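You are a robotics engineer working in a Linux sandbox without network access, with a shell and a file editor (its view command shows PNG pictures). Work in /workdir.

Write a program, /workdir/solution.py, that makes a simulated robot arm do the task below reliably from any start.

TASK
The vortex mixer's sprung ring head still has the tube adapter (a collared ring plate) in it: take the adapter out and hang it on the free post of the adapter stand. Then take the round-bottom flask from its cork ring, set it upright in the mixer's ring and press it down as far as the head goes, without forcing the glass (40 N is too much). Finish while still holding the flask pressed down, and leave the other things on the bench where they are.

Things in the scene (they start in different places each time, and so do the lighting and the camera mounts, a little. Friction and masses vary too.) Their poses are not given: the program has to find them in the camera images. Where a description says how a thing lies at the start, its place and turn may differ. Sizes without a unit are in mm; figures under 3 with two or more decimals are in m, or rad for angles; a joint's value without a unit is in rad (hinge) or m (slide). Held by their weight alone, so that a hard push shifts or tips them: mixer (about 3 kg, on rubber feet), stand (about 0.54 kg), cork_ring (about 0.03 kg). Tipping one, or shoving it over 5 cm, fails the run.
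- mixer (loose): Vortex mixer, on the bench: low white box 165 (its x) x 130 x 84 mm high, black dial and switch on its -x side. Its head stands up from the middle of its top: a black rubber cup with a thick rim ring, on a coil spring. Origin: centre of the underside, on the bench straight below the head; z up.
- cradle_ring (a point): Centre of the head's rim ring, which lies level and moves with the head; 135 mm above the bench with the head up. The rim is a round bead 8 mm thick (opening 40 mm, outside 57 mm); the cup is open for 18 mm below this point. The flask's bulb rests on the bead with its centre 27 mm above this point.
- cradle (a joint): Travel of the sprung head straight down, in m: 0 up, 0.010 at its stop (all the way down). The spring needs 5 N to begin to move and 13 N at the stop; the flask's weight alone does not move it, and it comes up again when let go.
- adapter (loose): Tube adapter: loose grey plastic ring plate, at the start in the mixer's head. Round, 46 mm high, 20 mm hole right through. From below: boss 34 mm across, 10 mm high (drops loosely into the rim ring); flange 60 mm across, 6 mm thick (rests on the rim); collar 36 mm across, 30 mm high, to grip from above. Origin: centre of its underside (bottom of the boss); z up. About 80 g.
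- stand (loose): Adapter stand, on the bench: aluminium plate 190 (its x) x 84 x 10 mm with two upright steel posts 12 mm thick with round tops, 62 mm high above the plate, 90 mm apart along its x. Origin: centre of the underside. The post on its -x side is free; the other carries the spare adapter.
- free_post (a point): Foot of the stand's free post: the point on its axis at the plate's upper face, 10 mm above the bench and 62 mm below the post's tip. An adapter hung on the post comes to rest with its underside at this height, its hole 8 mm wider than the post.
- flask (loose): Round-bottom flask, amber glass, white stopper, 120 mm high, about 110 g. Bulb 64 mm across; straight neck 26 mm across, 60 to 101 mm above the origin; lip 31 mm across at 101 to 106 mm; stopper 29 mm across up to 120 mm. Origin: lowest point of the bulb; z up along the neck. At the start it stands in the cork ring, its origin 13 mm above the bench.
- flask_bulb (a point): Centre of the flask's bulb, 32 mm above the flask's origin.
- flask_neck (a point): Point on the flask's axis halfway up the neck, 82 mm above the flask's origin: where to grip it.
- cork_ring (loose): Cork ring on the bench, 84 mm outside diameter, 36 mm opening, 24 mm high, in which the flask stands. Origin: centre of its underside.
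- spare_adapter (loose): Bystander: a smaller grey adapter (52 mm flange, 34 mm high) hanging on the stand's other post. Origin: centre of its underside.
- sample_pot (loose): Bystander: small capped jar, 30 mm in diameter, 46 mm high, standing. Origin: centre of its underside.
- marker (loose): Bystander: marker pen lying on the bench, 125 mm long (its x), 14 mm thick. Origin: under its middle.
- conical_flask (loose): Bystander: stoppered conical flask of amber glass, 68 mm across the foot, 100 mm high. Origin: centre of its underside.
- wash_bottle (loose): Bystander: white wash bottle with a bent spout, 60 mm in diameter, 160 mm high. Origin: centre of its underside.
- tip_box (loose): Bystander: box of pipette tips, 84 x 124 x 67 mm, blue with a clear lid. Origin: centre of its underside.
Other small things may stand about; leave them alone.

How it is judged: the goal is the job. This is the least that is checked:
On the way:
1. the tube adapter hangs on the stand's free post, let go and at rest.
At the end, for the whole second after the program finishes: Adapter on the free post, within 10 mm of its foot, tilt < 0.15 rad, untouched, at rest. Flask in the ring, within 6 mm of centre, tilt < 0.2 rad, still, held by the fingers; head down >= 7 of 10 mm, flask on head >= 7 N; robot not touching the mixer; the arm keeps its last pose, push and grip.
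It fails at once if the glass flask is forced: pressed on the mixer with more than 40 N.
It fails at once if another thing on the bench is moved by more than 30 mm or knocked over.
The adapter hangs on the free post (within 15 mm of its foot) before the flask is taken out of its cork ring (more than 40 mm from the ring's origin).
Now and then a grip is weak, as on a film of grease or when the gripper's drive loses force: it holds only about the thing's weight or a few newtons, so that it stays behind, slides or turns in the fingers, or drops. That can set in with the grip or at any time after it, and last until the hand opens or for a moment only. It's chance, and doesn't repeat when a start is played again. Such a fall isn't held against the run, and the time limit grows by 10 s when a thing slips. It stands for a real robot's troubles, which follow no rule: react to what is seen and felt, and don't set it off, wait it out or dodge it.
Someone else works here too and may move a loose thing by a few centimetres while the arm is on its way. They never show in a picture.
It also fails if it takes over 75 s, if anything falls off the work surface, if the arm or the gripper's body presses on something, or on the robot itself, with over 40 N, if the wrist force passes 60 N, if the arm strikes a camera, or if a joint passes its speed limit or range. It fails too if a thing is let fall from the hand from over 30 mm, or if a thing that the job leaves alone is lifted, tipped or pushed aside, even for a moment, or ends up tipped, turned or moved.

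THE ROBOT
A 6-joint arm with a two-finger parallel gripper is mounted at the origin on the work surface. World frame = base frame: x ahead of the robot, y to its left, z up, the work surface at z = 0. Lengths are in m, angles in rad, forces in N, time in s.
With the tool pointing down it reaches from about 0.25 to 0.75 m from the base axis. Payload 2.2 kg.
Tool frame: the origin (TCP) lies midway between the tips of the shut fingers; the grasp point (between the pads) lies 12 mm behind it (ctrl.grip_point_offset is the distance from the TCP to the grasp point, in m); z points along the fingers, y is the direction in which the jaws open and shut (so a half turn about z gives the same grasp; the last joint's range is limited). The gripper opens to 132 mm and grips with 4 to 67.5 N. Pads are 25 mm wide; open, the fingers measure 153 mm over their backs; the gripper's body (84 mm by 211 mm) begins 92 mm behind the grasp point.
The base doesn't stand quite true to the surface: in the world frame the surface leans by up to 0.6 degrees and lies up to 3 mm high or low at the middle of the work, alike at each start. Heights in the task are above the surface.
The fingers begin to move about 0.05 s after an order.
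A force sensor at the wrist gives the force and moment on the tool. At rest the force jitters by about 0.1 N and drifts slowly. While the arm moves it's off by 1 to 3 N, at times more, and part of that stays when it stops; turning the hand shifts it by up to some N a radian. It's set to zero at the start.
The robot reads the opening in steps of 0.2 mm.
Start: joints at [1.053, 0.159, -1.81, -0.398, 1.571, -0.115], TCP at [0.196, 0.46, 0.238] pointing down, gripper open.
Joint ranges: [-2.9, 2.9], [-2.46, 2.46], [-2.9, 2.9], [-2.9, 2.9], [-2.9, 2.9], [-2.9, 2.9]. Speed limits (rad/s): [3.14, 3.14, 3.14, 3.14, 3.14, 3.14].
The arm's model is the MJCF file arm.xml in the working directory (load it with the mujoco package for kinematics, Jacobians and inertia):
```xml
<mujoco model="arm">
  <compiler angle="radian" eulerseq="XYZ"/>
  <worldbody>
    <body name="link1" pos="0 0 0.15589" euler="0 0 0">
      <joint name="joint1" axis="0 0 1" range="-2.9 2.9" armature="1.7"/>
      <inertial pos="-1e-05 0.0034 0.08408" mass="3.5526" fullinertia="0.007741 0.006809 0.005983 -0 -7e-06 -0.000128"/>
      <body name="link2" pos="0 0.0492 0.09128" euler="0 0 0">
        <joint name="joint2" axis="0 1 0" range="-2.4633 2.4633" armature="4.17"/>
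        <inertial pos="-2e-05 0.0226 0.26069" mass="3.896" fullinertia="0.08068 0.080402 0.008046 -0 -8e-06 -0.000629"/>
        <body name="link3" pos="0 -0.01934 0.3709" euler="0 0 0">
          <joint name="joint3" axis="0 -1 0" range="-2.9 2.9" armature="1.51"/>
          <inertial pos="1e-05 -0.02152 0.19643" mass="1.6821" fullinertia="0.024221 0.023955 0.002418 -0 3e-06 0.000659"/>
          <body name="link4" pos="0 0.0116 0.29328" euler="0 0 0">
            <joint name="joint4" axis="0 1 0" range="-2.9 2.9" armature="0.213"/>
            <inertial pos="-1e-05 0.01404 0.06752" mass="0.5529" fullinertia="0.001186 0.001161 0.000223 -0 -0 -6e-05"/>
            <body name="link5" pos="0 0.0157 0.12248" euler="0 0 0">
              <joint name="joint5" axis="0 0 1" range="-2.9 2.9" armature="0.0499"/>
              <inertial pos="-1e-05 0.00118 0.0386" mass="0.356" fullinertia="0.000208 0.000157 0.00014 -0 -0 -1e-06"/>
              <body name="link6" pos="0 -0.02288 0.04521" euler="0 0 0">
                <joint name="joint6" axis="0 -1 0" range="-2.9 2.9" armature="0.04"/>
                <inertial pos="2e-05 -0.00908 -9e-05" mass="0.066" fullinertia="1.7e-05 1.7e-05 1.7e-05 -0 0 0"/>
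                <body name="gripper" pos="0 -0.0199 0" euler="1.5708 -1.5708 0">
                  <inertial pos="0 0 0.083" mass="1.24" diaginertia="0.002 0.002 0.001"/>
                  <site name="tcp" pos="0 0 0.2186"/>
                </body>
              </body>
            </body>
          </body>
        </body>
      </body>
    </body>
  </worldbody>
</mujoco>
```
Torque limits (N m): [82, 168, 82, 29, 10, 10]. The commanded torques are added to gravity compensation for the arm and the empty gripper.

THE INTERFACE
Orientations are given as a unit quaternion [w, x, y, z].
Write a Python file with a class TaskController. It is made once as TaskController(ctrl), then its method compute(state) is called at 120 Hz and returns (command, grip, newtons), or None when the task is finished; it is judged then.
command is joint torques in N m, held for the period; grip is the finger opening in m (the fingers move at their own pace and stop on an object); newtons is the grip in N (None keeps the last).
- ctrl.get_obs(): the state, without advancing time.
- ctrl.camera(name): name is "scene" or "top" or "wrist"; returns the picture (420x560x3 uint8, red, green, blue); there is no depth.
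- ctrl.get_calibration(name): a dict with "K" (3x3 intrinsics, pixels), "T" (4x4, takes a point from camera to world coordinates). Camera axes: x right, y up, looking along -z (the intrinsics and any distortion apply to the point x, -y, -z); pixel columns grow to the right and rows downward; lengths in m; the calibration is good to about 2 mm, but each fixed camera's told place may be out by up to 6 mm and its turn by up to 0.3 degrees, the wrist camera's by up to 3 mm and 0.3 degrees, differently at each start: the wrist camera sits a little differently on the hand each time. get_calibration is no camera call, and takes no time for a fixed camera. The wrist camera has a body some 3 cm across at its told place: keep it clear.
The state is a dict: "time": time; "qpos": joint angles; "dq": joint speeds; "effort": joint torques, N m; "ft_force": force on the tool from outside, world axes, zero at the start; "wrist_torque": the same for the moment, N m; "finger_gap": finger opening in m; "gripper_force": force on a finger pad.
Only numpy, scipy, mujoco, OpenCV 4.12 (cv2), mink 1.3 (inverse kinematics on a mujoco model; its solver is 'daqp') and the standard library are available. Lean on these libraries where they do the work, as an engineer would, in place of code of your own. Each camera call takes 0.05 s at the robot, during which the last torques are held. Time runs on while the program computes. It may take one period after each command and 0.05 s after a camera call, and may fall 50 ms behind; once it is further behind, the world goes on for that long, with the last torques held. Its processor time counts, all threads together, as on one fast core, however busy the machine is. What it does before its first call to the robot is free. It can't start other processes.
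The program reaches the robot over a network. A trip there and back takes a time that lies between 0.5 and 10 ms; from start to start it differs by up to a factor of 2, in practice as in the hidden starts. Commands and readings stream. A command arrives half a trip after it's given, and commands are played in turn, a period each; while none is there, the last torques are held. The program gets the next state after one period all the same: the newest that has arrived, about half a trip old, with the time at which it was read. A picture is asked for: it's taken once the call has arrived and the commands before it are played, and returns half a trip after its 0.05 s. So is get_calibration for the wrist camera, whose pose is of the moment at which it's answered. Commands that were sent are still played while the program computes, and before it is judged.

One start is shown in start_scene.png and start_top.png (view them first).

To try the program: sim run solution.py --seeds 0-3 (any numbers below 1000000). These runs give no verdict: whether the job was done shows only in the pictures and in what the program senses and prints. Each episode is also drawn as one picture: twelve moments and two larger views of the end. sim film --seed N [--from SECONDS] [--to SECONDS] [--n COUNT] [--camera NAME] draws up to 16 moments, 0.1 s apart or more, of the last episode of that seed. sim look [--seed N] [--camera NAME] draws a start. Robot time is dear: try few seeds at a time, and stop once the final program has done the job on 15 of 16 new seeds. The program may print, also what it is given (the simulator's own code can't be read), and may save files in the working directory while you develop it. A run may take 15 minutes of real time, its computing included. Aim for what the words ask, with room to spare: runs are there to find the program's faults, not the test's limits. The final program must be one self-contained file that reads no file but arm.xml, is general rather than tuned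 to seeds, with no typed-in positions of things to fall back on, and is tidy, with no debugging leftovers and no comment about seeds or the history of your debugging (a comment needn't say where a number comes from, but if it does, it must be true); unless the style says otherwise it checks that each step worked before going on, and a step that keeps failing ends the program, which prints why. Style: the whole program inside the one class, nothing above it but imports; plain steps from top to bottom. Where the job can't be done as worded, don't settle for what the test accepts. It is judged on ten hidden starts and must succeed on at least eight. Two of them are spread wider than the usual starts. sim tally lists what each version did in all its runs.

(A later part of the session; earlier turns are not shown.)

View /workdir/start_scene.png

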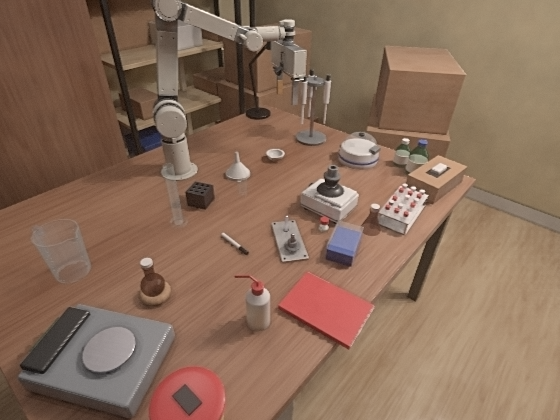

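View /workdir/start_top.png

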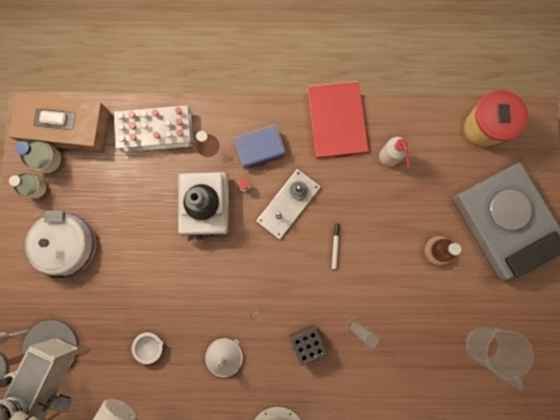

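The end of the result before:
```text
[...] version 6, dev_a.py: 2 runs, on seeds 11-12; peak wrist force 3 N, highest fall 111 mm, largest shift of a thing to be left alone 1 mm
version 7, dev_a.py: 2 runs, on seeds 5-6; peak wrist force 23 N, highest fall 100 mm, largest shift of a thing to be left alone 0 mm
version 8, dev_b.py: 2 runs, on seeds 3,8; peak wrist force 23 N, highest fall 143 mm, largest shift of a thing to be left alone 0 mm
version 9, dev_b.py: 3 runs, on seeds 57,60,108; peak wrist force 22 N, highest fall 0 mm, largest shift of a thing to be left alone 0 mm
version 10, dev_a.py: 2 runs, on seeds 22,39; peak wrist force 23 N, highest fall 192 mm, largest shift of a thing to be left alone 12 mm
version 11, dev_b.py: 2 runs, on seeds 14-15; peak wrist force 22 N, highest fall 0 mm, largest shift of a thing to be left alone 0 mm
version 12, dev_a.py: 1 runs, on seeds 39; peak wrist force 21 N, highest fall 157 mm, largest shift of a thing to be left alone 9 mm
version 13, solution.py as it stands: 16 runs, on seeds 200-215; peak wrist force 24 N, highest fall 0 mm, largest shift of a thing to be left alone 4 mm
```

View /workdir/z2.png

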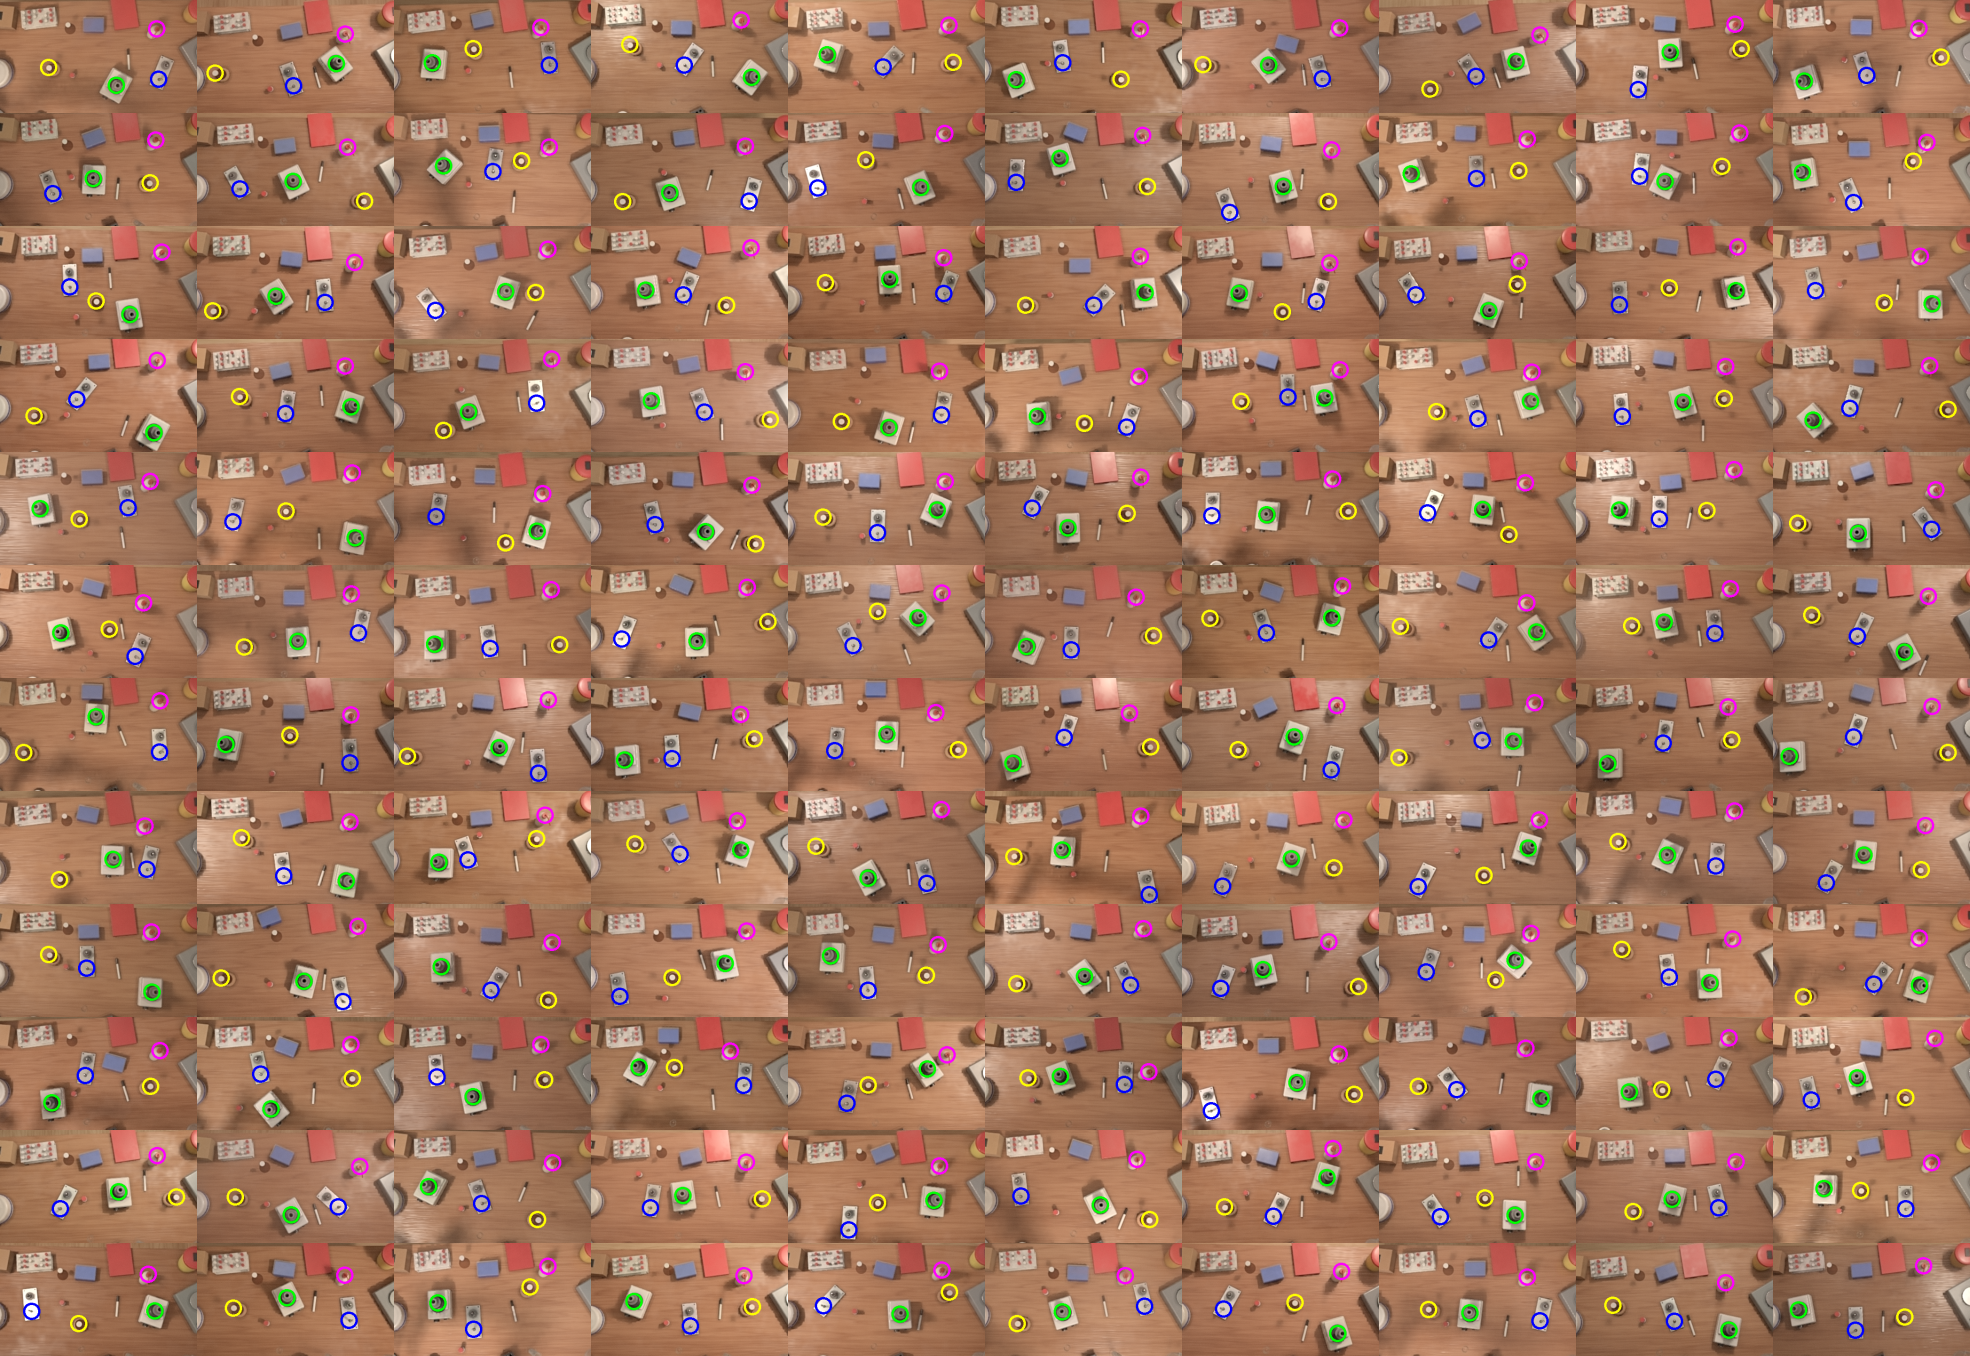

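```bash
cd /workdir; sim tally solution.py; for s in $(seq 200 215); do a=$(sim film --seed $s --from 0 --to 0.05 --n 1 --camera top | awk '{print $2}'); echo $s $a; break; done; python -c "
import cv2,glob,os
f=max(glob.glob('pics/part*'),key=os.path.getmtime);print(f,cv2.imread(f).shape)"
```

```text
versions 1-1: 2 runs
version 2, explore.py: 1 runs, on seeds 0; peak wrist force 3 N, highest fall 0 mm, largest shift of a thing to be left alone 0 mm
version 3, dev.py: 1 runs, on seeds 1; peak wrist force 34 N, highest fall 0 mm, largest shift of a thing to be left alone 0 mm
version 4, dev.py: 6 runs, on seeds 2-7; peak wrist force 21 N, highest fall 0 mm, largest shift of a thing to be left alone 0 mm
version 5, dev.py: 2 runs, on seeds 9-10; peak wrist force 23 N, highest fall 0 mm, largest shift of a thing to be left alone 0 mm
version 6, dev_a.py: 2 runs, on seeds 11-12; peak wrist force 3 N, highest fall 111 mm, largest shift of a thing to be left alone 1 mm
version 7, dev_a.py: 2 runs, on seeds 5-6; peak wrist force 23 N, highest fall 100 mm, largest shift of a thing to be left alone 0 mm
version 8, dev_b.py: 2 runs, on seeds 3,8; peak wrist force 23 N, highest fall 143 mm, largest shift of a thing to be left alone 0 mm
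version 9, dev_b.py: 3 runs, on seeds 57,60,108; peak wrist force 22 N, highest fall 0 mm, largest shift of a thing to be left alone 0 mm
version 10, dev_a.py: 2 runs, on seeds 22,39; peak wrist force 23 N, highest fall 192 mm, largest shift of a thing to be left alone 12 mm
version 11, dev_b.py: 2 runs, on seeds 14-15; peak wrist force 22 N, highest fall 0 mm, largest shift of a thing to be left alone 0 mm
version 12, dev_a.py: 1 runs, on seeds 39; peak wrist force 21 N, highest fall 157 mm, largest shift of a thing to be left alone 9 mm
version 13, solution.py as it stands: 16 runs, on seeds 200-215; peak wrist force 24 N, highest fall 0 mm, largest shift of a thing to be left alone 4 mm
200 /workdir/pics/part_2_200.png
pics/part_2_200.png (450, 1200, 3)
```

```bash
cd /workdir && sim tally | tail -30; ls pics | head -80; cat ends.py
```

```bash
cd /workdir && cat solution.py
```

```text
versions 1-1: 2 runs
version 2, explore.py: 1 runs, on seeds 0; peak wrist force 3 N, highest fall 0 mm, largest shift of a thing to be left alone 0 mm
version 3, dev.py: 1 runs, on seeds 1; peak wrist force 34 N, highest fall 0 mm, largest shift of a thing to be left alone 0 mm
version 4, dev.py: 6 runs, on seeds 2-7; peak wrist force 21 N, highest fall 0 mm, largest shift of a thing to be left alone 0 mm
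version 5, dev.py: 2 runs, on seeds 9-10; peak wrist force 23 N, highest fall 0 mm, largest shift of a thing to be left alone 0 mm
version 6, dev_a.py: 2 runs, on seeds 11-12; peak wrist force 3 N, highest fall 111 mm, largest shift of a thing to be left alone 1 mm
version 7, dev_a.py: 2 runs, on seeds 5-6; peak wrist force 23 N, highest fall 100 mm, largest shift of a thing to be left alone 0 mm
version 8, dev_b.py: 2 runs, on seeds 3,8; peak wrist force 23 N, highest fall 143 mm, largest shift of a thing to be left alone 0 mm
version 9, dev_b.py: 3 runs, on seeds 57,60,108; peak wrist force 22 N, highest fall 0 mm, largest shift of a thing to be left alone 0 mm
version 10, dev_a.py: 2 runs, on seeds 22,39; peak wrist force 23 N, highest fall 192 mm, largest shift of a thing to be left alone 12 mm
version 11, dev_b.py: 2 runs, on seeds 14-15; peak wrist force 22 N, highest fall 0 mm, largest shift of a thing to be left alone 0 mm
version 12, dev_a.py: 1 runs, on seeds 39; peak wrist force 21 N, highest fall 157 mm, largest shift of a thing to be left alone 9 mm
version 13, solution.py as it stands: 16 runs, on seeds 200-215; peak wrist force 24 N, highest fall 0 mm, largest shift of a thing to be left alone 4 mm
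film_10_2.png
film_10_3.png
film_10_4.png
film_10_5.png
film_10_6.png
film_10_7.png
film_12_10.png
film_12_9.png
film_14_11.png
film_14_12.png
film_16_5.png
film_16_6.png
film_18_3.png
film_18_8.png
film_21_108.png
film_21_57.png
film_21_60.png
film_23_22.png
film_23_39.png
film_25_14.png
film_25_15.png
film_26_39.png
film_30_200.png
film_30_201.png
film_30_202.png
film_30_203.png
film_36_204.png
film_36_205.png
film_36_206.png
film_36_207.png
film_36_208.png
film_36_209.png
film_3_0.png
film_42_210.png
film_42_211.png
film_42_212.png
film_42_213.png
film_42_214.png
film_42_215.png
film_4_1.png
look_1.png
look_2.png
look_51.png
part_0_39.png
part_1_200.png
part_2_200.png
import sys,glob,cv2,numpy as np,os
o=[]
for s in sys.argv[1:]:
    f=max(glob.glob(f'pics/film_*_{s}.png'),key=os.path.getmtime);im=cv2.imread(f)
    x=np.hstack([cv2.resize(im[0:225,0:300],(400,300)),cv2.resize(im[450:675,900:1200],(400,300)),cv2.resize(im[675:],(800,300))]);cv2.putText(x,s,(5,290),0,.8,(0,255,0),2);o.append(x)
cv2.imwrite('z.png',np.vstack(o))
```

```text
import cv2
import mink
import mujoco
import numpy as np
from scipy.linalg import block_diag
from scipy.optimize import least_squares
from scipy.spatial.transform import Rotation


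class TaskController:
    """Hangs the tube adapter on the stand's free post, then presses the flask into the mixer's ring.

    The steps are generators that yield once per control period. A pose is (origin, rotation matrix).
    The origins used here: adapter and mixer, centre of the underside; flask, centre of the bulb;
    stand, foot of the free post.
    """

    DT = 1 / 120
    KP = np.array([1400, 2600, 1300, 250, 90, 40.0])
    KD = np.array([85, 170, 75, 11, 3.2, 1.6])
    DRY_FRICTION = np.array([4.2, 8.0, 4.0, 1.2, 0.3, 0.42])
    VISCOUS_FRICTION = np.array([6.0, 11.0, 4.0, 1.2, 0.4, 0.5])
    TORQUE_LIMIT = np.array([82, 168, 82, 29, 10, 10.0])

    UP = np.array([0, 0, 1.0])
    TRIES = 8
    TRAVEL = 0.275  # height of the empty hand's fingertips on its way
    CARRY = 0.185  # height of a carried thing's underside
    OPEN = 0.07
    CARRY_GRIP, PRESS_GRIP, FULL_GRIP = 24.0, 36.0, 67.5
    PRESS = 20.0  # well between the 13 N at the head's stop and the 40 N that force the glass
    CROOKED = 0.45  # a thing held more askew than this is set down and gripped anew

    # Along each thing's axis, from its origin: its underside, its middle, where to grip, where the pads bear, its top.
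    # Then its width at the grip, its origin's height in the mixer's ring and on the bench,
    # and the groups of tilts at which it can come to rest (the flask rights itself unless a ring holds it).
    THINGS = {
        "adapter": dict(under=0.0, middle=0.018, grip=0.034, bears=0.034, top=0.046, width=0.036,
                        seat=0.129, bench=0.0, tilts=[(0.01,), (0.15, 0.3), (0.48, 0.66), (1.7,), (1.95,), (3.13,)]),
        "flask": dict(under=-0.032, middle=0.0, grip=0.050, bears=0.072, top=0.088, width=0.029,
                      seat=0.162, bench=0.032, tilts=[(0.01,), (0.12, 0.24), (0.36, 0.5), (0.65, 0.82, 1.0)]),
    }
    # Their shapes as seen, with edges rounded: cylinders (from, to, radius), rims (radius, height, facing), bulb.
    # A rim of a face that looks up (1) or down (-1) counts only where it is part of the silhouette.
    SHAPES = {
        "adapter": ([(0, 0.010, 0.017), (0.012, 0.015, 0.030), (0.016, 0.046, 0.018)],
                    [(0.010, 0.046, 0), (0.0171, 0.046, 0), (0.0298, 0.015, 1), (0.0296, 0.012, -1),
                     (0.0165, 0, 0), (0.010, 0, 0)], 0),
        "flask": ([(0.032, 0.069, 0.013), (0.078, 0.088, 0.014)], [(0.0145, 0.088, 1), (0.0135, 0.078, -1)], 0.032),
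    }
    # What marks an edge, going outwards: it gets lighter, it gets redder, or it changes in any way.
    LIGHTER, REDDER, ANY = (1, 0, 0), (0, 1, 0), (0, 0, 1)

    class Miss(Exception):
        """A step did not work."""

    def __init__(self, ctrl):
        self.ctrl = ctrl
        self.model = mujoco.MjModel.from_xml_path("arm.xml")
        self.model.joint("joint3").range[1] = -0.3  # the elbow stays up
        self.model.joint("joint5").range[0] = 0.25  # the wrist does not flip
        self.data = mujoco.MjData(self.model)
        self.ik = mink.Configuration(self.model)
        self.ik_task = mink.FrameTask("tcp", "site", position_cost=1.0, orientation_cost=0.3)
        self.ik_limits = [mink.ConfigurationLimit(self.model),
                          mink.VelocityLimit(self.model, {f"joint{i}": 2.4 for i in range(1, 7)})]
        self.goal, self.yaw, self.pitch = None, 0.0, 0.0
        self.speed, self.integral = np.zeros(6), np.zeros(6)
        self.force, self.force_zero = np.zeros(3), np.zeros(3)
        self.opening, self.squeeze, self.drive = self.OPEN, self.CARRY_GRIP, self.CARRY_GRIP
        self.held, self.in_hand = None, None
        self.poses, self.missing = {}, set()
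        self.mount, self.mount_error, self.calibrated = None, np.zeros(3), False
        self.park, self.first_picture = None, None
        self.steps = self.job()

    # ------------------------------------------------------------------ The job

    def job(self):
        self.mount = self.hand.T @ (self.ctrl.get_calibration("wrist")["T"][:3, 3] - self.tcp)
        self.park = np.r_[0.95 * self.tcp[:2], self.TRAVEL + 0.02]
        self.first_picture = yield from self.bench_picture()
        self.poses = self.survey(self.first_picture)
        yield from self.attempt(self.hang_adapter, "the adapter could not be hung on the post")
        yield from self.attempt(self.press_flask, "the flask could not be pressed down")
        print("Done: the adapter hangs on its post and the flask is pressed down.")

    def attempt(self, step, failure):
        """Run a step, starting it over from wherever things now are when part of it fails."""
        for _ in range(self.TRIES):
            try:
                yield from self.look_for_missing()
                return (yield from step())
            except self.Miss as why:
                print(f"At {self.state['time']:.1f} s: {why}.")
        raise self.Miss(f"{failure} in {self.TRIES} tries")

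    def hang_adapter(self):
        foot = self.poses["stand"][0]
        if not self.held and np.linalg.norm(self.poses["adapter"][0] - foot) < 0.025:  # it may have slid onto the post
            yield from self.rise()
            yield from self.move(np.r_[foot[:2], self.TRAVEL], self.bearing(foot))
            if (yield from self.adapter_hangs()):
                return
        yield from self.take("adapter")
        foot = yield from self.bring("adapter", "stand", 0.0, 0.08, self.bearing(self.poses["stand"][1][:, 0]))
        bottom = self.tcp_for(foot)[2]
        yield from self.lower(bottom, 0.004, 4.0)
        if self.held and self.tcp[2] > bottom + 0.015:
            raise self.Miss("the adapter did not go down the post")
        self.poses["adapter"] = (foot, np.eye(3))
        yield from self.let_go()
        if not (yield from self.adapter_hangs()):
            self.missing.add("adapter")
            raise self.Miss("the adapter does not hang on the post")
        self.missing.discard("adapter")

    def adapter_hangs(self):
        yield from self.move(np.r_[self.goal[:2], 0.11], pitch=0.0)
        view = yield from self.look()
        self.poses["stand"] = self.find(view, "stand", self.poses["stand"])
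        foot, freedom = self.poses["stand"][0], np.diag([0.003, 0.003, 0, 0.1, 0.1, 0])
        (origin, turn), share = self.fit([view], "adapter", (foot, np.eye(3)), freedom, 0.03)
        return share > 0.42 and np.linalg.norm(origin - foot) < 0.008 and np.arccos(turn[2, 2]) < 0.14

    def press_flask(self):
        yield from self.take("flask")
        in_ring = self.THINGS["flask"]["seat"]
        seat = yield from self.bring("flask", "mixer", in_ring, 0.018, self.bearing(self.poses["mixer"][0]))
        self.squeeze = self.PRESS_GRIP
        why = "the flask slid in the fingers before the head was down"
        if (yield from self.lower(self.tcp_for(seat)[2], 0.016, 15.5)):
            yield from self.push(self.PRESS, 0.6)
            height = self.tcp[2]
            view = yield from self.look()
            self.see_in_hand(view)
            bulb, turn = self.held_pose(view)
            bulb = bulb - self.find(view, "mixer", self.poses["mixer"])[0]
            yield from self.push(self.PRESS, 0.15)
            if not 16 < self.felt() < 30 or abs(self.tcp[2] - height) > 0.001 or self.grip_is_weak():
                why = "the grip does not hold the push"
            elif np.hypot(*bulb[:2]) > 0.005 or bulb[2] > in_ring - 0.004:
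                why = "the flask is not down in the middle of the ring"
            elif np.arccos(turn[2, 2]) > 0.12:
                why = "the flask is not upright"
            else:
                return
        while self.felt() > 2.5 and self.goal[2] < self.tcp_for(seat)[2] + 0.005:
            self.goal = self.goal + 0.02 * self.DT * self.UP
            yield
        self.poses["flask"] = (seat, np.eye(3))
        yield from self.let_go()
        raise self.Miss(why)

    def take(self, thing):
        """Get the thing into the hand, nearly in line with the fingers."""
        if not self.held:
            yield from self.pick(thing)
        if abs(self.crook()) > self.CROOKED:
            yield from self.stand_up(thing)
            yield from self.pick(thing)

    def pick(self, thing):
        size = self.THINGS[thing]
        origin, turn = yield from self.locate(thing)
        axis = turn[:, 2]
        tilt = np.arccos(axis[2])
        if tilt > 2.4:
            raise self.Miss(f"the {thing} lies upside down")

        # The jaws close square to the axis, and the hand leans with it as far as is safe near the bench.
        point = origin + size["grip"] * axis
        if tilt < 0.06:
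            yaw, pitch = self.free_yaw(thing, point, self.bearing(point)), 0.0
        else:
            yaw = self.bearing(point) + (self.bearing(axis) - self.bearing(point) + np.pi / 2) % np.pi - np.pi / 2
            pitch = -np.sign(np.cos(self.bearing(axis) - yaw)) * min(tilt, 0.42)
        if self.clearance(thing, point, yaw, pitch) < -0.005:
            raise self.Miss(f"there is no room to grip the {thing}")
        reach = self.ctrl.grip_point_offset * self.attitude(yaw, pitch)[:, 2]
        hover = (size["top"] - size["grip"] + 0.04) * self.UP
        yield from self.move(point + reach + hover, yaw, pitch)
        seen = self.find((yield from self.look()), thing, (origin, turn))
        self.poses[thing] = seen
        if np.linalg.norm(seen[0] + size["grip"] * seen[1][:, 2] - point) > 0.008:
            raise self.Miss(f"the {thing} has moved")
        if (yield from self.lower((point + reach)[2], 0.0, 6.0, fastest=0.1)):
            raise self.Miss(f"the hand met something on its way down to the {thing}")

        self.opening, self.squeeze = 0.0, self.CARRY_GRIP
        yield from self.wait(0.4)
        if abs(self.state["finger_gap"] - size["width"]) > 0.006 or self.grip_is_weak():
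            yield from self.let_go()
            raise self.Miss(f"the grip on the {thing} is not sound")
        self.held, self.in_hand = thing, (self.hand.T @ (origin - self.tcp), self.hand.T @ turn)

        # Lift it a little and see that it has come along.
        gripped_at, grip_height = self.in_hand[0], self.goal[2]
        yield from self.move(self.goal + 0.009 * self.UP, pace=0.7)
        self.see_in_hand((yield from self.look()))
        if self.in_hand[0][2] - gripped_at[2] > 0.004 or self.grip_is_weak():
            yield from self.lower(grip_height, 0.0, 4.0)
            yield from self.let_go()
            raise self.Miss(f"the {thing} slips in the fingers")

    def stand_up(self, thing):
        """Set a crookedly held thing into the mixer's ring, as upright as the wrist allows."""
        # The hand leans sideways, where the wrist has the most range, with the camera away from the forearm.
        outwards = self.bearing(self.poses["mixer"][0])
        yaw = outwards + np.copysign(1.15 if self.crook() > 0 else 1.57, self.yaw - self.bearing(self.goal))
        seat = yield from self.bring(thing, "mixer", self.THINGS[thing]["seat"], 0.05, yaw)
        yield from self.lower(self.tcp_for(seat)[2], 0.003, 3.0)
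        self.poses[thing] = (seat, np.eye(3))
        yield from self.let_go()

    def bring(self, thing, site, above_origin, hover, wanted_yaw):
        """Carry the held thing to its seat on the site and line it up over it. Returns the seat."""
        yield from self.rise()
        seat = self.poses[site][0] + above_origin * self.UP
        for looks in range(4):
            yaw = self.free_yaw(thing, seat + self.THINGS[thing]["grip"] * self.UP, wanted_yaw)
            aim = self.tcp_for(seat + hover * self.UP, yaw, 0.0)
            yield from self.move(aim if looks else np.r_[aim[:2], max(self.goal[2], aim[2])], yaw, 0.0)
            view = yield from self.look()
            self.see_in_hand(view)
            self.poses[site] = self.find(view, site, self.poses[site])
            before, seat = seat, self.poses[site][0] + above_origin * self.UP
            if looks and np.linalg.norm((seat - before)[:2]) < 0.004:
                pitch = np.clip(self.crook(), -1.05, 1.05) if abs(self.crook()) > 0.05 else 0.0
                yield from self.move(self.tcp_for(seat + hover * self.UP, yaw, pitch), yaw, pitch)
                self.check_held()
                return seat
        raise self.Miss(f"the {site} keeps moving")

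    def locate(self, thing):
        """The thing's pose from wrist views on different sides. The first call also calibrates the camera's mount."""
        yield from self.rise()
        size, sightings, axes = self.THINGS[thing], [], []
        if not 0.27 < np.hypot(*self.poses[thing][0][:2]) < 0.79:
            raise self.Miss(f"the {thing} is out of reach")
        # First with the camera straight over the thing and the hand swung so far, then (None) with the fingers over it.
        for swing in (0.0, None) if self.calibrated else (0.7, -0.7, None):
            origin, turn = self.poses[thing]
            point = origin + size["middle"] * turn[:, 2]
            yaw = self.bearing(point) + (swing or 0.0)
            if swing is None:
                station = np.r_[point[:2], max(0.21, origin[2] + size["top"] + 0.03)]
            else:
                station = np.r_[(point - self.attitude(yaw, 0.0) @ self.mount)[:2], self.TRAVEL]
            yield from self.move(station, yaw, 0.0)
            view = yield from self.look()
            origin, turn = self.poses[thing] = self.find(view, thing, (origin, turn))
            sightings.append((view, origin + size["middle"] * turn[:, 2]))
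            axes.append(turn[:, 2])

        # Least squares for the point nearest to all lines of sight, and for the camera's sideways offset.
        rows, values = [], []
        for view, point in sightings:
            ray = (point - view["eye"]) / np.linalg.norm(point - view["eye"])
            across = np.eye(3) - np.outer(ray, ray)
            rows.append(np.c_[across, -across @ view["hand"][:, :2]][:, :3 if self.calibrated else 5])
            values.append(across @ point)
        x, misfit = np.linalg.lstsq(np.vstack(rows), np.concatenate(values), rcond=None)[:2]
        if (np.sqrt(misfit.sum()) > 0.003 or abs(x[2] - point[2]) > 0.03 or np.linalg.norm(x[3:]) > 0.008
                or np.ptp(axes, axis=0).max() > 0.09):
            raise self.Miss(f"the {thing} moved between the views")
        self.mount_error[:len(x) - 3] += x[3:]
        self.calibrated = True
        freedom = np.diag([0.01, 0.01, 0.01, 0.1, 0.1, 0])
        self.poses[thing], _ = self.fit([view for view, _ in sightings], thing, (origin + x[:3] - point, turn), freedom)
        above_mixer = self.poses[thing][0] - self.poses["mixer"][0]
        if thing == "adapter" and np.hypot(*above_mixer[:2]) < 0.08 and abs(above_mixer[2] - size["seat"]) < 0.008:
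            self.poses["mixer"] = (self.poses[thing][0] - size["seat"] * self.UP, np.eye(3))
< truncated lines 274-474 >
        cell = np.unravel_index(np.where((radius > 0.25) & (radius < farthest), score, -9).argmax(), score.shape)
        return np.array([self.MAP_X[cell], self.MAP_Y[cell], height]), cell

    def survey(self, picture):
        def ring(inner, outer):
            return (self.PATCH_R >= inner) & (self.PATCH_R < outer)

        def cue(name, *patches):
            return self.contrast(picture, picture[name], *patches)

        # Mixer: a black disc on a colourless, lighter top.
        dark_disc = cue("light", 0.09, ring(0.05, 0.06), ring(0, 0.04)).clip(0, 1)
        mixer, _ = self.peak(dark_disc * cue("grey", 0.084, ring(0.05, 0.06)), 0)

        # Stand: a colourless rectangle; the spare adapter darkens its +x end.
        yaws, scores = np.radians(np.arange(-90, 90, 9)), []
        for c, s in zip(np.cos(yaws), np.sin(yaws)):
            beyond = np.maximum(abs(self.PATCH_X * c + self.PATCH_Y * s) - 0.095,
                                abs(self.PATCH_Y * c - self.PATCH_X * s) - 0.042)
            scores.append(cue("grey", 0.01, beyond < 0, (beyond > 0) & (beyond < 0.015)))
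        plate, cell = self.peak(np.max(scores, 0), 0.01)
        turn = Rotation.from_rotvec(self.UP * yaws[np.argmax([score[cell] for score in scores])]).as_matrix()
        light, to_spare = cue("light", 0.02, ring(0, 0.024)), np.round(0.045 * turn[:2, 0] / self.STEP).astype(int)
        backwards = light[tuple(cell - to_spare)] < light[tuple(cell + to_spare)]
        if "stand" in self.poses:  # by now both posts may carry an adapter
            backwards = turn[:, 0] @ self.poses["stand"][1][:, 0] < 0
        if backwards:
            turn = turn * [-1, -1, 1]

        # Flask: a white stopper over an amber bulb, in a light ring of cork, which the conical flask lacks.
        cork = self.contrast(picture, np.minimum(picture["light"], 0.3) * (1 - picture["grey"]), 0.018,
                             ring(0.034, 0.041), ring(0.043, 0.049))
        stopper = cue("white", 0.133, ring(0, 0.012), ring(0.018, 0.026)).clip(0, 1)
        flask, _ = self.peak(stopper * cue("amber", 0.045, ring(0, 0.03)) * (cork + 0.05).clip(0, 1), 0.045)

        # Wash bottle, the tallest neighbour: a red cap over a white body.
        cap = self.contrast(picture, (picture["red"] - 1.5).clip(0, 1), 0.15, ring(0, 0.012))
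        bottle, _ = self.peak(cap * cue("white", 0.08, ring(0, 0.025), ring(0.045, 0.06)).clip(0, 1), 0, 0.9)

        upright = np.eye(3)
        return {"mixer": (mixer, upright), "adapter": (mixer + self.THINGS["adapter"]["seat"] * self.UP, upright),
                "stand": (plate - 0.045 * turn[:, 0], turn), "flask": (flask, upright), "bottle": (bottle, upright)}

    def find_fallen(self, picture, thing):
        """Where the thing's colour has newly appeared since the start; failing that, where it last stood."""
        size, first = self.THINGS[thing], self.first_picture
        change = abs(picture["red"] - first["red"]) + abs(picture["light"] - first["light"])
        if thing == "flask":
            colour = picture["amber"]
        else:
            colour = picture["grey"] * np.clip((0.75 - abs(picture["light"] + 0.2)) / 0.25, 0, 1)
        new = np.clip(change / 0.3 - 0.4, 0, 1) * colour
        score = self.contrast(picture, new, 0.025, self.PATCH_R < 0.028)
        origin, cell = self.peak(score, size["bench"])
        if score[cell] < 0.3:
            return self.poses[thing]
        on_mixer, _ = self.peak(self.contrast(picture, new, 0.13, self.PATCH_R < 0.028), 0)
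        from_head = np.linalg.norm((on_mixer - self.poses["mixer"][0])[:2])
        if from_head < 0.07:
            origin = on_mixer + self.UP * (size["seat"] if from_head < 0.025 else 0.09 + size["bench"])
        return origin, np.eye(3)

    # ------------------------------------------------------------------ The wrist camera: poses from edges

    def look(self):
        yield from self.wait(0.12)
        image, calibration = self.ctrl.camera("wrist").astype(np.float32), self.ctrl.get_calibration("wrist")
        yield
        light = image.mean(2)
        red = 2 * (image[..., 0] - image[..., 2]) / (image[..., 0] + image[..., 2] + 20)
        cues = np.dstack([light / np.median(light[::4, ::4]), red])
        soft = cv2.GaussianBlur(cues, (0, 0), 1.8)
        return {"cues": cv2.GaussianBlur(cues, (0, 0), 0.8),
                "projection": self.projection(calibration["K"], calibration["T"]),
                "slopes": np.dstack([cv2.Sobel(soft, -1, 1, 0), cv2.Sobel(soft, -1, 0, 1)]) / 8,
                "eye": calibration["T"][:3, 3], "tcp": self.tcp, "hand": self.hand}

    def homogeneous(self, view, points):
        return (points - view["hand"] @ self.mount_error) @ view["projection"][:, :3].T + view["projection"][:, 3]

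    def pixels(self, view, points):
        image = self.homogeneous(view, points)
        return image[:, :2] / image[:, 2:]

    @staticmethod
    def circle(radius, centre, mark, count, turn=np.eye(3)):
        """Edge points, as rows of position, direction along the edge, and mark."""
        angles = np.arange(count) * 2 * np.pi / count
        c, s = np.cos(angles)[:, None], np.sin(angles)[:, None]
        return np.c_[centre + radius * (c * turn[:, 0] + s * turn[:, 1]), c * turn[:, 1] - s * turn[:, 0],
                     np.tile(mark, (count, 1))]

    @staticmethod
    def line(start, end, mark, count):
        along = np.subtract(end, start)
        return np.c_[start + np.outer((np.arange(count) + 0.5) / max(count, 1), along),
                     np.tile(np.r_[along / np.linalg.norm(along), mark], (count, 1))]

    def edges(self, thing, eye):
        """The edges of a thing that show from the eye, both in the thing's own frame."""
        if thing == "mixer":
            return self.circle(0.048, (0, 0, 0.088), self.LIGHTER, 64)  # foot of the black head
        if thing == "stand":
            corners = [(-0.05, -0.042, 0), (0.14, -0.042, 0), (0.14, 0.042, 0), (-0.05, 0.042, 0)]
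            sides = [self.line(corners[i - 1], corners[i], self.REDDER, (14, 24)[i % 2]) for i in range(4)]
            screws = [self.circle(0.0035, (x, y, 0), self.LIGHTER, 6) for x in (-0.04, 0.13) for y in (-0.032, 0.032)]
            return np.vstack(sides + screws)
        cylinders, rims, bulb = self.SHAPES[thing]
        parts = []
        for radius, z, facing in rims:
            rim = self.circle(radius, (0, 0, z), self.ANY, round(24 + 700 * radius))
            wall_shows, face_shows = rim[:, :2] @ eye[:2] > radius**2, facing * (eye[2] - z) > 0
            parts.append(rim[wall_shows != face_shows] if facing else rim)
        distance, off_axis = np.linalg.norm(eye), np.hypot(*eye[:2])
        for low, high, radius in cylinders:
            for side in (-1, 1) if off_axis > 0.1 else ():
                angle = self.bearing(eye) + side * np.arccos(radius / off_axis)
                x, y = radius * np.cos(angle), radius * np.sin(angle)
                count = int((high - low) * off_axis / distance / 0.003)
                parts.append(self.line((x, y, low), (x, y, high), self.ANY, count))
        if bulb:
            facing = Rotation.from_euler("ZY", [self.bearing(eye), np.arccos(eye[2] / distance)]).as_matrix()
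            parts.append(self.circle(bulb * np.sqrt(1 - (bulb / distance) ** 2), eye * (bulb / distance) ** 2,
                                     self.ANY, 44, facing))
        edges = np.vstack(parts)
        probes = edges[:, :3] + np.geomspace(0.004, 0.1, 16)[:, None, None] * (eye - edges[:, :3]) / distance
        radii = np.hypot(probes[..., 0], probes[..., 1])
        hidden = np.linalg.norm(probes, axis=2) < bulb - 0.0005
        for low, high, radius in cylinders:
            hidden |= (probes[..., 2] > low) & (probes[..., 2] < high) & (radii < radius - 0.001)
        end_on = abs(edges[:, 3:6] @ eye) > 0.85 * distance
        return edges[~hidden.any(0) & ~end_on]

    def outline(self, view, thing, pose):
        """The visible edges at this pose: world points, their pixels, outward normals in the picture, and marks."""
        origin, turn = pose
        edges = self.edges(thing, turn.T @ (view["eye"] - origin))
        points = edges[:, :3] @ turn.T + origin
        at = self.pixels(view, points)
        along = self.pixels(view, points + 1e-4 * edges[:, 3:6] @ turn.T) - at
        return points, at, along[:, ::-1] * [-1, 1] / np.linalg.norm(along, axis=1, keepdims=True), edges[:, 6:]

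    @staticmethod
    def strength(light, red, marks):
        return light * marks[:, 0] + red * marks[:, 1] + (abs(light) + abs(red)) * marks[:, 2]

    def search(self, view, thing, poses, shifts):
        """Each pose at the shift that lays its outline best on the picture's edges, best first."""
        ranked, image_shifts = [], (view["projection"][:, :3] @ shifts.T).astype(np.float32)
        for origin, turn in poses:
            points, _, normals, marks = self.outline(view, thing, (origin, turn))
            normals, marks = normals.astype(np.float32), marks.astype(np.float32)
            u, v, w = self.homogeneous(view, points).T.astype(np.float32)[:, None] + image_shifts[:, :, None]
            slopes = cv2.remap(view["slopes"], u / w, v / w, cv2.INTER_LINEAR)
            light, red = (slopes[..., i] * normals[:, 0] + slopes[..., i + 2] * normals[:, 1] for i in (0, 1))
            score = np.tanh(self.strength(light, red, marks) / 0.04).mean(1)
            ranked.append((score.max(), (origin + shifts[score.argmax()], turn)))
        return [pose for _, pose in sorted(ranked, key=lambda entry: -entry[0])]

    def fit(self, views, thing, pose, freedom, pivot=0.0):
        """Refine a pose on the nearest edges. Returns it and the share of its outline that is matched.

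        The columns of freedom are the likely motions: shifts, and turns about a pivot on the thing's axis.
        """
        freedom = freedom[:, freedom.any(0)]
        centre, x = pose[0] + pivot * pose[1][:, 2], np.zeros(freedom.shape[1])

        def moved(amounts):
            motion = freedom @ amounts
            turn = Rotation.from_rotvec(motion[3:]).as_matrix()
            return centre + motion[:3] + turn @ (pose[0] - centre), turn @ pose[1]

        def misses(amounts):
            origin, turn = moved(amounts)
            return np.concatenate([((self.pixels(view, own @ turn.T + origin) - found) * normals).sum(1)
                                   for view, own, found, normals in matches] + [amounts])

        for width in (5, 3, 2):
            matches, total, (origin, turn) = [], 0, moved(x)
            for view in views:
                points, at, normals, marks = self.outline(view, thing, (origin, turn))
                offsets = np.arange(-width - 0.5, width + 0.6, 0.25)
                samples = (at + offsets[:, None, None] * normals).astype(np.float32)
                profile = cv2.remap(view["cues"], samples, None, cv2.INTER_CUBIC)
                strength = self.strength(*cv2.split(profile[4:] - profile[:-4]), marks)
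                peak = strength.argmax(0)
                seen = (peak > 0) & (peak < len(strength) - 1) & (strength.max(0) > 0.035)
                found = at + offsets[peak + 2, None] * normals
                slopes = cv2.remap(view["slopes"], found[None].astype(np.float32), None, cv2.INTER_LINEAR)[0]
                across = np.einsum("nac,na->nc", slopes.reshape(-1, 2, 2), normals)
                seen &= np.sum(across**2, 1) > 0.8 * np.sum(slopes**2, 1)  # the edge runs the way it should
                matches.append((view, ((points - origin) @ turn)[seen], found[seen], normals[seen]))
                total += len(points)
            x = least_squares(misses, x, loss="soft_l1", f_scale=0.3, max_nfev=6).x
        return moved(x), np.sum(abs(misses(x)[:-len(x)]) < 1) / total

    def find(self, view, thing, pose):
        """The pose of a thing that stands within some centimetres of where it was."""
        origin, turn = pose
        shifts = np.mgrid[-24:25, -24:25, 0:1].reshape(3, -1).T * 0.003
        if thing == "stand":
            turns = Rotation.from_rotvec(np.outer(np.linspace(-0.42, 0.42, 13), self.UP)).as_matrix() @ turn
            freedom, enough = np.diag([0.01, 0.01, 0.003, 0, 0, 0.1]), 0.5
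        elif thing == "mixer":
            turns, freedom, enough = [turn], np.diag([0.01, 0.01, 0, 0, 0, 0]), 0.35
        else:
            turns, freedom, enough = [turn], np.diag([0.01, 0.01, 0, 0.1, 0.1, 0]), 0.42
        start = self.search(view, thing, [(origin, t) for t in turns], shifts)[0]
        pose, share = self.fit([view], thing, start, freedom, 0.03 * (thing in self.THINGS))
        if thing in self.THINGS and share < 0.55:
            tipped, tipped_share = self.find_tipped(view, thing, (origin, turn))
            if tipped_share > share + 0.06:
                pose, share = tipped, tipped_share
        if share < enough:
            self.missing.add(thing)
            raise self.Miss(f"the {thing} is not where it was")
        return pose

    def find_tipped(self, view, thing, pose):
        """The best fit among all the ways in which the thing can rest, and its share of matched outline."""
        size = self.THINGS[thing]
        middle = pose[0] + size["middle"] * pose[1][:, 2]
        shifts = np.mgrid[-11:12, -11:12, 0:1].reshape(3, -1).T * 0.003
        freedom, fits = np.diag([0.01, 0.01, 0.003, 0.1, 0.1, 0]), []
        for tilts in size["tilts"]:
            turns = Rotation.from_euler("ZY", [(towards, tilt) for tilt in tilts
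                                               for towards in np.arange(0, 2 * np.pi, 0.09 / min(np.sin(tilt), 0.7))])
            poses = [(middle - size["middle"] * turn[:, 2], turn) for turn in turns.as_matrix()]
            starts = self.search(view, thing, poses, shifts)[:2]
            fits += [self.fit([view], thing, start, freedom, 0.03) for start in starts]
        return max(fits, key=lambda entry: entry[1])

    def see_in_hand(self, view):
        """Update how the held thing sits in the fingers: it may have slid down or turned about the jaws' axis."""
        self.check_held()
        hand, bears = view["hand"], self.THINGS[self.held]["bears"]
        origin, turn = self.held_pose(view)
        pivot = origin + bears * turn[:, 2]
        swings = Rotation.from_rotvec(np.outer(np.linspace(-0.6, 0.6, 21), hand[:, 1])).as_matrix()
        poses = [(pivot + swing @ (origin - pivot), swing @ turn) for swing in swings]
        starts = self.search(view, self.held, poses, np.outer(np.arange(-0.012, 0.04, 0.002), -self.UP))
        freedom = block_diag(hand * [0, 0.001, 0.01], hand * [0.02, 0.1, 0])
        same, same_share = self.fit([view], self.held, (origin, turn), freedom, bears)
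        other, other_share = self.fit([view], self.held, starts[0], freedom, bears)
        origin, turn = other if other_share > same_share + 0.08 else same
        self.in_hand = hand.T @ (origin - view["tcp"]), hand.T @ turn
```

```bash
cd /workdir && sed -n 272,478p solution.py
```

```bash
cd /workdir && sim --help; sim film --help; python -c "
import cv2;print(cv2.imread('pics/film_30_200.png').shape)"; ls /tmp/bash_jobs.*/ | tail -3; ls
```

```text
        if thing == "adapter" and np.hypot(*above_mixer[:2]) < 0.08 and abs(above_mixer[2] - size["seat"]) < 0.008:
            self.poses["mixer"] = (self.poses[thing][0] - size["seat"] * self.UP, np.eye(3))
        return self.poses[thing]

    def look_for_missing(self):
        """Find again, with the top camera, what was dropped or is no longer in its place."""
        if self.missing:
            yield from self.rise()
            picture = yield from self.bench_picture()
            found = self.survey(picture)
            for thing in self.missing:
                self.poses[thing] = self.find_fallen(picture, thing) if thing in self.THINGS else found[thing]
            self.missing.clear()

    # ------------------------------------------------------------------ The hand

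    def let_go(self):
        self.held, self.opening = None, self.OPEN
        yield from self.wait(0.3)

    def check_held(self):
        if not self.held:
            raise self.Miss("the thing has dropped from the fingers")

    def grip_is_weak(self):
        return self.state["gripper_force"] < 0.8 * self.CARRY_GRIP

    def watch_grip(self):
        """Notice a drop, and squeeze as hard as can be while the pads feel too little."""
        if self.held and self.state["finger_gap"] < 0.65 * self.THINGS[self.held]["width"]:
            self.missing.add(self.held)
            self.held, self.opening = None, self.OPEN
        if not self.held:
            self.drive = self.squeeze
        elif self.grip_is_weak():
            self.drive = self.FULL_GRIP
        else:
            self.drive = max(self.drive + 0.05 * min(self.squeeze - self.state["gripper_force"], 0), self.squeeze)

    def crook(self):
        """How far the held thing is turned about the jaws' axis; the hand's pitch that sets it upright."""
        axis = self.in_hand[1][:, 2]
        return np.arctan2(axis[0], -axis[2])

    def held_pose(self, view):
        return view["tcp"] + view["hand"] @ self.in_hand[0], view["hand"] @ self.in_hand[1]

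    def tcp_for(self, origin, yaw=None, pitch=None):
        """Where the TCP is when the held thing's origin is at the given point."""
        return origin - self.attitude(*((self.yaw, self.pitch) if yaw is None else (yaw, pitch))) @ self.in_hand[0]

    def clearance(self, own, grip_point, yaw, pitch):
        """Distance of the open fingers and the gripper's body from the tall neighbours, taken as balls."""
        at = {name: pose[0] for name, pose in self.poses.items()}
        balls = [(at["mixer"] + 0.115 * self.UP, 0.035), (at["bottle"] + 0.125 * self.UP, 0.05)]
        balls += [(at["mixer"] + [0.05 * np.cos(a), 0.05 * np.sin(a), 0.066], 0.02) for a in np.arange(12) * np.pi / 6]
        if own != "flask":
            balls.append((at["flask"] + 0.075 * self.poses["flask"][1][:, 2], 0.02))
        centres = (np.array([centre for centre, _ in balls]) - grip_point) @ self.attitude(yaw, pitch)
        finger = self.OPEN / 2 + 0.005
        boxes = [((0, side * finger, -0.04), (0.0125, 0.005, 0.052)) for side in (-1, 1)]
        boxes.append(((0, 0, -0.142), (0.042, 0.106, 0.05)))
        gaps = [np.linalg.norm(np.maximum(abs(centres - middle) - half, 0), axis=1) for middle, half in boxes]
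        return np.min(np.array(gaps) - [radius for _, radius in balls])

    def free_yaw(self, own, grip_point, wanted):
        """The yaw nearest to the wanted one that leaves the hand room."""
        return max(self.bearing(grip_point) + np.linspace(-1.57, 1.57, 21),
                   key=lambda yaw: min(self.clearance(own, grip_point, yaw, 0.0), 0.025) + 0.01 * np.cos(yaw - wanted))

    # ------------------------------------------------------------------ Motion

    def compute(self, state):
        self.state = state
        self.data.qpos[:] = state["qpos"]
        mujoco.mj_forward(self.model, self.data)
        self.tcp, self.hand = self.data.site_xpos[0].copy(), self.data.site_xmat[0].reshape(3, 3).copy()
        self.force += 0.25 * (state["ft_force"] - self.force)
        if self.goal is None:
            self.goal, self.yaw = self.tcp, self.bearing(self.hand[:, 0])
            self.ik.update(state["qpos"])
        self.watch_grip()
        try:
            next(self.steps)
        except StopIteration:
            return None
        except self.Miss as why:
            print(f"Giving up: {why}.")
            return None
        return self.torques(), self.opening, float(self.drive)

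    def torques(self):
        """Joint servo on the goal pose, with inertia and friction fed forward and a leaky integral."""
        error = self.ik.q - self.speed * self.DT - self.state["qpos"]
        attitude = mink.SO3.from_matrix(self.attitude(self.yaw, self.pitch))
        self.ik_task.set_target(mink.SE3.from_rotation_and_translation(attitude, self.goal))
        speed = mink.solve_ik(self.ik, [self.ik_task], self.DT, "daqp", 1e-4, limits=self.ik_limits)
        self.ik.integrate_inplace(speed, self.DT)
        torque = np.zeros(6)
        mujoco.mj_mulM(self.model, self.data, torque, np.clip((speed - self.speed) / self.DT, -8, 8))
        self.integral += (4 * self.KP * error - 2.5 * self.integral) * self.DT
        torque += self.KP * error + self.KD * (self.speed - self.state["dq"]) + self.integral
        torque += self.DRY_FRICTION * np.tanh((speed + 8 * error) / 0.02) + self.VISCOUS_FRICTION * speed
        self.speed = speed
        return np.clip(torque, -self.TORQUE_LIMIT, self.TORQUE_LIMIT)

    @staticmethod
    def bearing(vector):
        return np.arctan2(vector[1], vector[0])

    @staticmethod
    def attitude(yaw, pitch):
        """The tool pointing down, its camera side towards yaw, then pitched about the jaws' axis."""
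        return Rotation.from_euler("ZXY", [yaw, np.pi, pitch]).as_matrix()

    def wait(self, seconds):
        for _ in range(round(seconds / self.DT)):
            yield

    def move(self, point, yaw=None, pitch=None, pace=1.0):
        """Minimum-jerk move, swinging round the base."""
        start = np.r_[np.hypot(*self.goal[:2]), self.bearing(self.goal), self.goal[2], self.yaw, self.pitch]
        span = np.r_[np.hypot(*point[:2]), self.bearing(point), point[2],
                     self.yaw if yaw is None else yaw, self.pitch if pitch is None else pitch] - start
        length = np.linalg.norm(span[:3] * [1, start[0] + max(span[0], 0), 1.2])
        angle = max(abs(span[1]), abs(span[3] - span[1]) + 1.6 * abs(span[4]))
        seconds = max(2.6 * length, np.sqrt(4 * length), 1.05 * angle, np.sqrt(0.7 * angle), 0.1) / pace
        for u in np.linspace(0, 1, round(seconds / self.DT) + 1)[1:]:
            radius, around, height, self.yaw, self.pitch = start + span * u**3 * (10 - 15 * u + 6 * u * u)
            self.goal = np.array([radius * np.cos(around), radius * np.sin(around), height])
            yield
        if np.linalg.norm(self.tcp - self.goal) > 0.015:
            raise self.Miss("the hand did not get to its goal")

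    def rise(self):
        """Go straight up, clear of everything on the bench, and level the hand."""
        height = self.TRAVEL
        if self.held:
            height = self.tcp_for((self.CARRY - self.THINGS[self.held]["under"]) * self.UP)[2]
        if self.goal[2] < height:
            yield from self.move(np.r_[self.goal[:2], height])
        if self.pitch:
            yield from self.move(self.goal, pitch=0.0)

    def lower(self, height, beyond, newtons, fastest=0.06):
        """Go down to the height, and slowly on beyond it. True if the force was met before the end."""
        yield from self.wait(0.1)
        self.force_zero, held, speed = self.force.copy(), self.held, 0.0
        while min(self.tcp[2], self.goal[2] + 0.006) > height - beyond and self.held == held:
            if self.felt() > newtons:
                return True
            speed = min(speed + 0.3 * self.DT, np.clip(5 * (self.goal[2] - height), 0.015, fastest))
            self.goal = self.goal - speed * self.DT * self.UP
            yield
        return False

    def felt(self):
        """The upward force that has come on since the hand began to go down."""
        return self.force[2] - self.force_zero[2]

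    def push(self, newtons, seconds):
        for _ in range(round(seconds / self.DT)):
            self.goal = self.goal + np.clip(0.001 * (self.felt() - newtons), -0.006, 0.02) * self.DT * self.UP
            yield

    # ------------------------------------------------------------------ The top camera: where things are, roughly

    STEP = 0.003
    MAP_X, MAP_Y = np.mgrid[0.15:0.93:STEP, -0.69:0.69:STEP]
    PATCH_X, PATCH_Y = np.mgrid[-40:41, -40:41] * STEP
    PATCH_R = np.hypot(PATCH_X, PATCH_Y)

    @staticmethod
    def projection(intrinsics, pose):
        return intrinsics @ np.diag([1, -1, -1]) @ np.linalg.inv(pose)[:3]

    def bench_picture(self):
        """Clear the top camera's view and take its picture, as colour cues relative to the wood of the bench."""
        yield from self.move(self.park, self.bearing(self.park), 0.0)
        yield from self.wait(0.15)
        image, calibration = self.ctrl.camera("top"), self.ctrl.get_calibration("top")
        picture = {"projection": self.projection(calibration["K"], calibration["T"])}
        log = np.log(cv2.GaussianBlur(image.astype(np.float32), (0, 0), 0.6) + 8)
        red, light = log[..., 0] - log[..., 1], log.mean(2)
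        red /= np.median(self.plane(picture, red, 0))
        light -= np.median(self.plane(picture, light, 0))
        grey = np.clip((0.75 - red) / 0.35, 0, 1)
        return dict(picture, red=red, light=light, grey=grey, white=grey * np.clip(light / 0.2 + 0.5, 0, 1),
                    amber=np.clip((red - 1) / 0.4, 0, 1) * np.clip(-light / 0.3, 0, 1))

    def plane(self, picture, cue, height):
        """The cue as a map of the level plane at this height."""
        to_world = [[0, self.STEP, self.MAP_X[0, 0]], [self.STEP, 0, self.MAP_Y[0, 0]], [0, 0, height], [0, 0, 1]]
        return cv2.warpPerspective(cue, picture["projection"] @ to_world, self.MAP_X.shape[::-1],
                                   flags=cv2.INTER_LINEAR | cv2.WARP_INVERSE_MAP, borderMode=cv2.BORDER_REPLICATE)

    def contrast(self, picture, cue, height, inside, outside=None):
        """Map of the cue's mean in one patch, less its mean in another."""
        kernel = inside / inside.sum() - (0 if outside is None else outside / outside.sum())
        return cv2.filter2D(self.plane(picture, cue, height), -1, kernel.astype(np.float32))

    def peak(self, score, height, farthest=0.8):
        radius = np.hypot(self.MAP_X, self.MAP_Y)
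        cell = np.unravel_index(np.where((radius > 0.25) & (radius < farthest), score, -9).argmax(), score.shape)
        return np.array([self.MAP_X[cell], self.MAP_Y[cell], height]), cell

    def survey(self, picture):
```

```text
usage: sim [-h] {run,look,film,tally} ...

positional arguments:
  {run,look,film,tally}

options:
  -h, --help            show this help message and exit
usage: sim film [-h] [--seed SEED] [--from START] [--to STOP] [--n N]
                [--camera CAMERA]

options:
  -h, --help       show this help message and exit
  --seed SEED
  --from START
  --to STOP
  --n N
  --camera CAMERA
(1125, 1200, 3)
889a4170e13d
arm.xml
cap.py
coarse.py
data
dev.py
dev_a.py
dev_b.py
devtail.py
ed.py
ends.py
explore.py
fit.py
grid.py
kin.py
log1.txt
log2.txt
log3.txt
log4.txt
log5.txt
log6.txt
log7.txt
log8.txt
looks
m0.png
m1.png
mk.sh
neg.py
offline.py
p.png
pics
show.py
solution.py
start_scene.png
start_top.png
sumr.py
t1.py
t2.py
t3.py
t4.py
t5.py
t6.py
v1.py
z.png
z2.png
```

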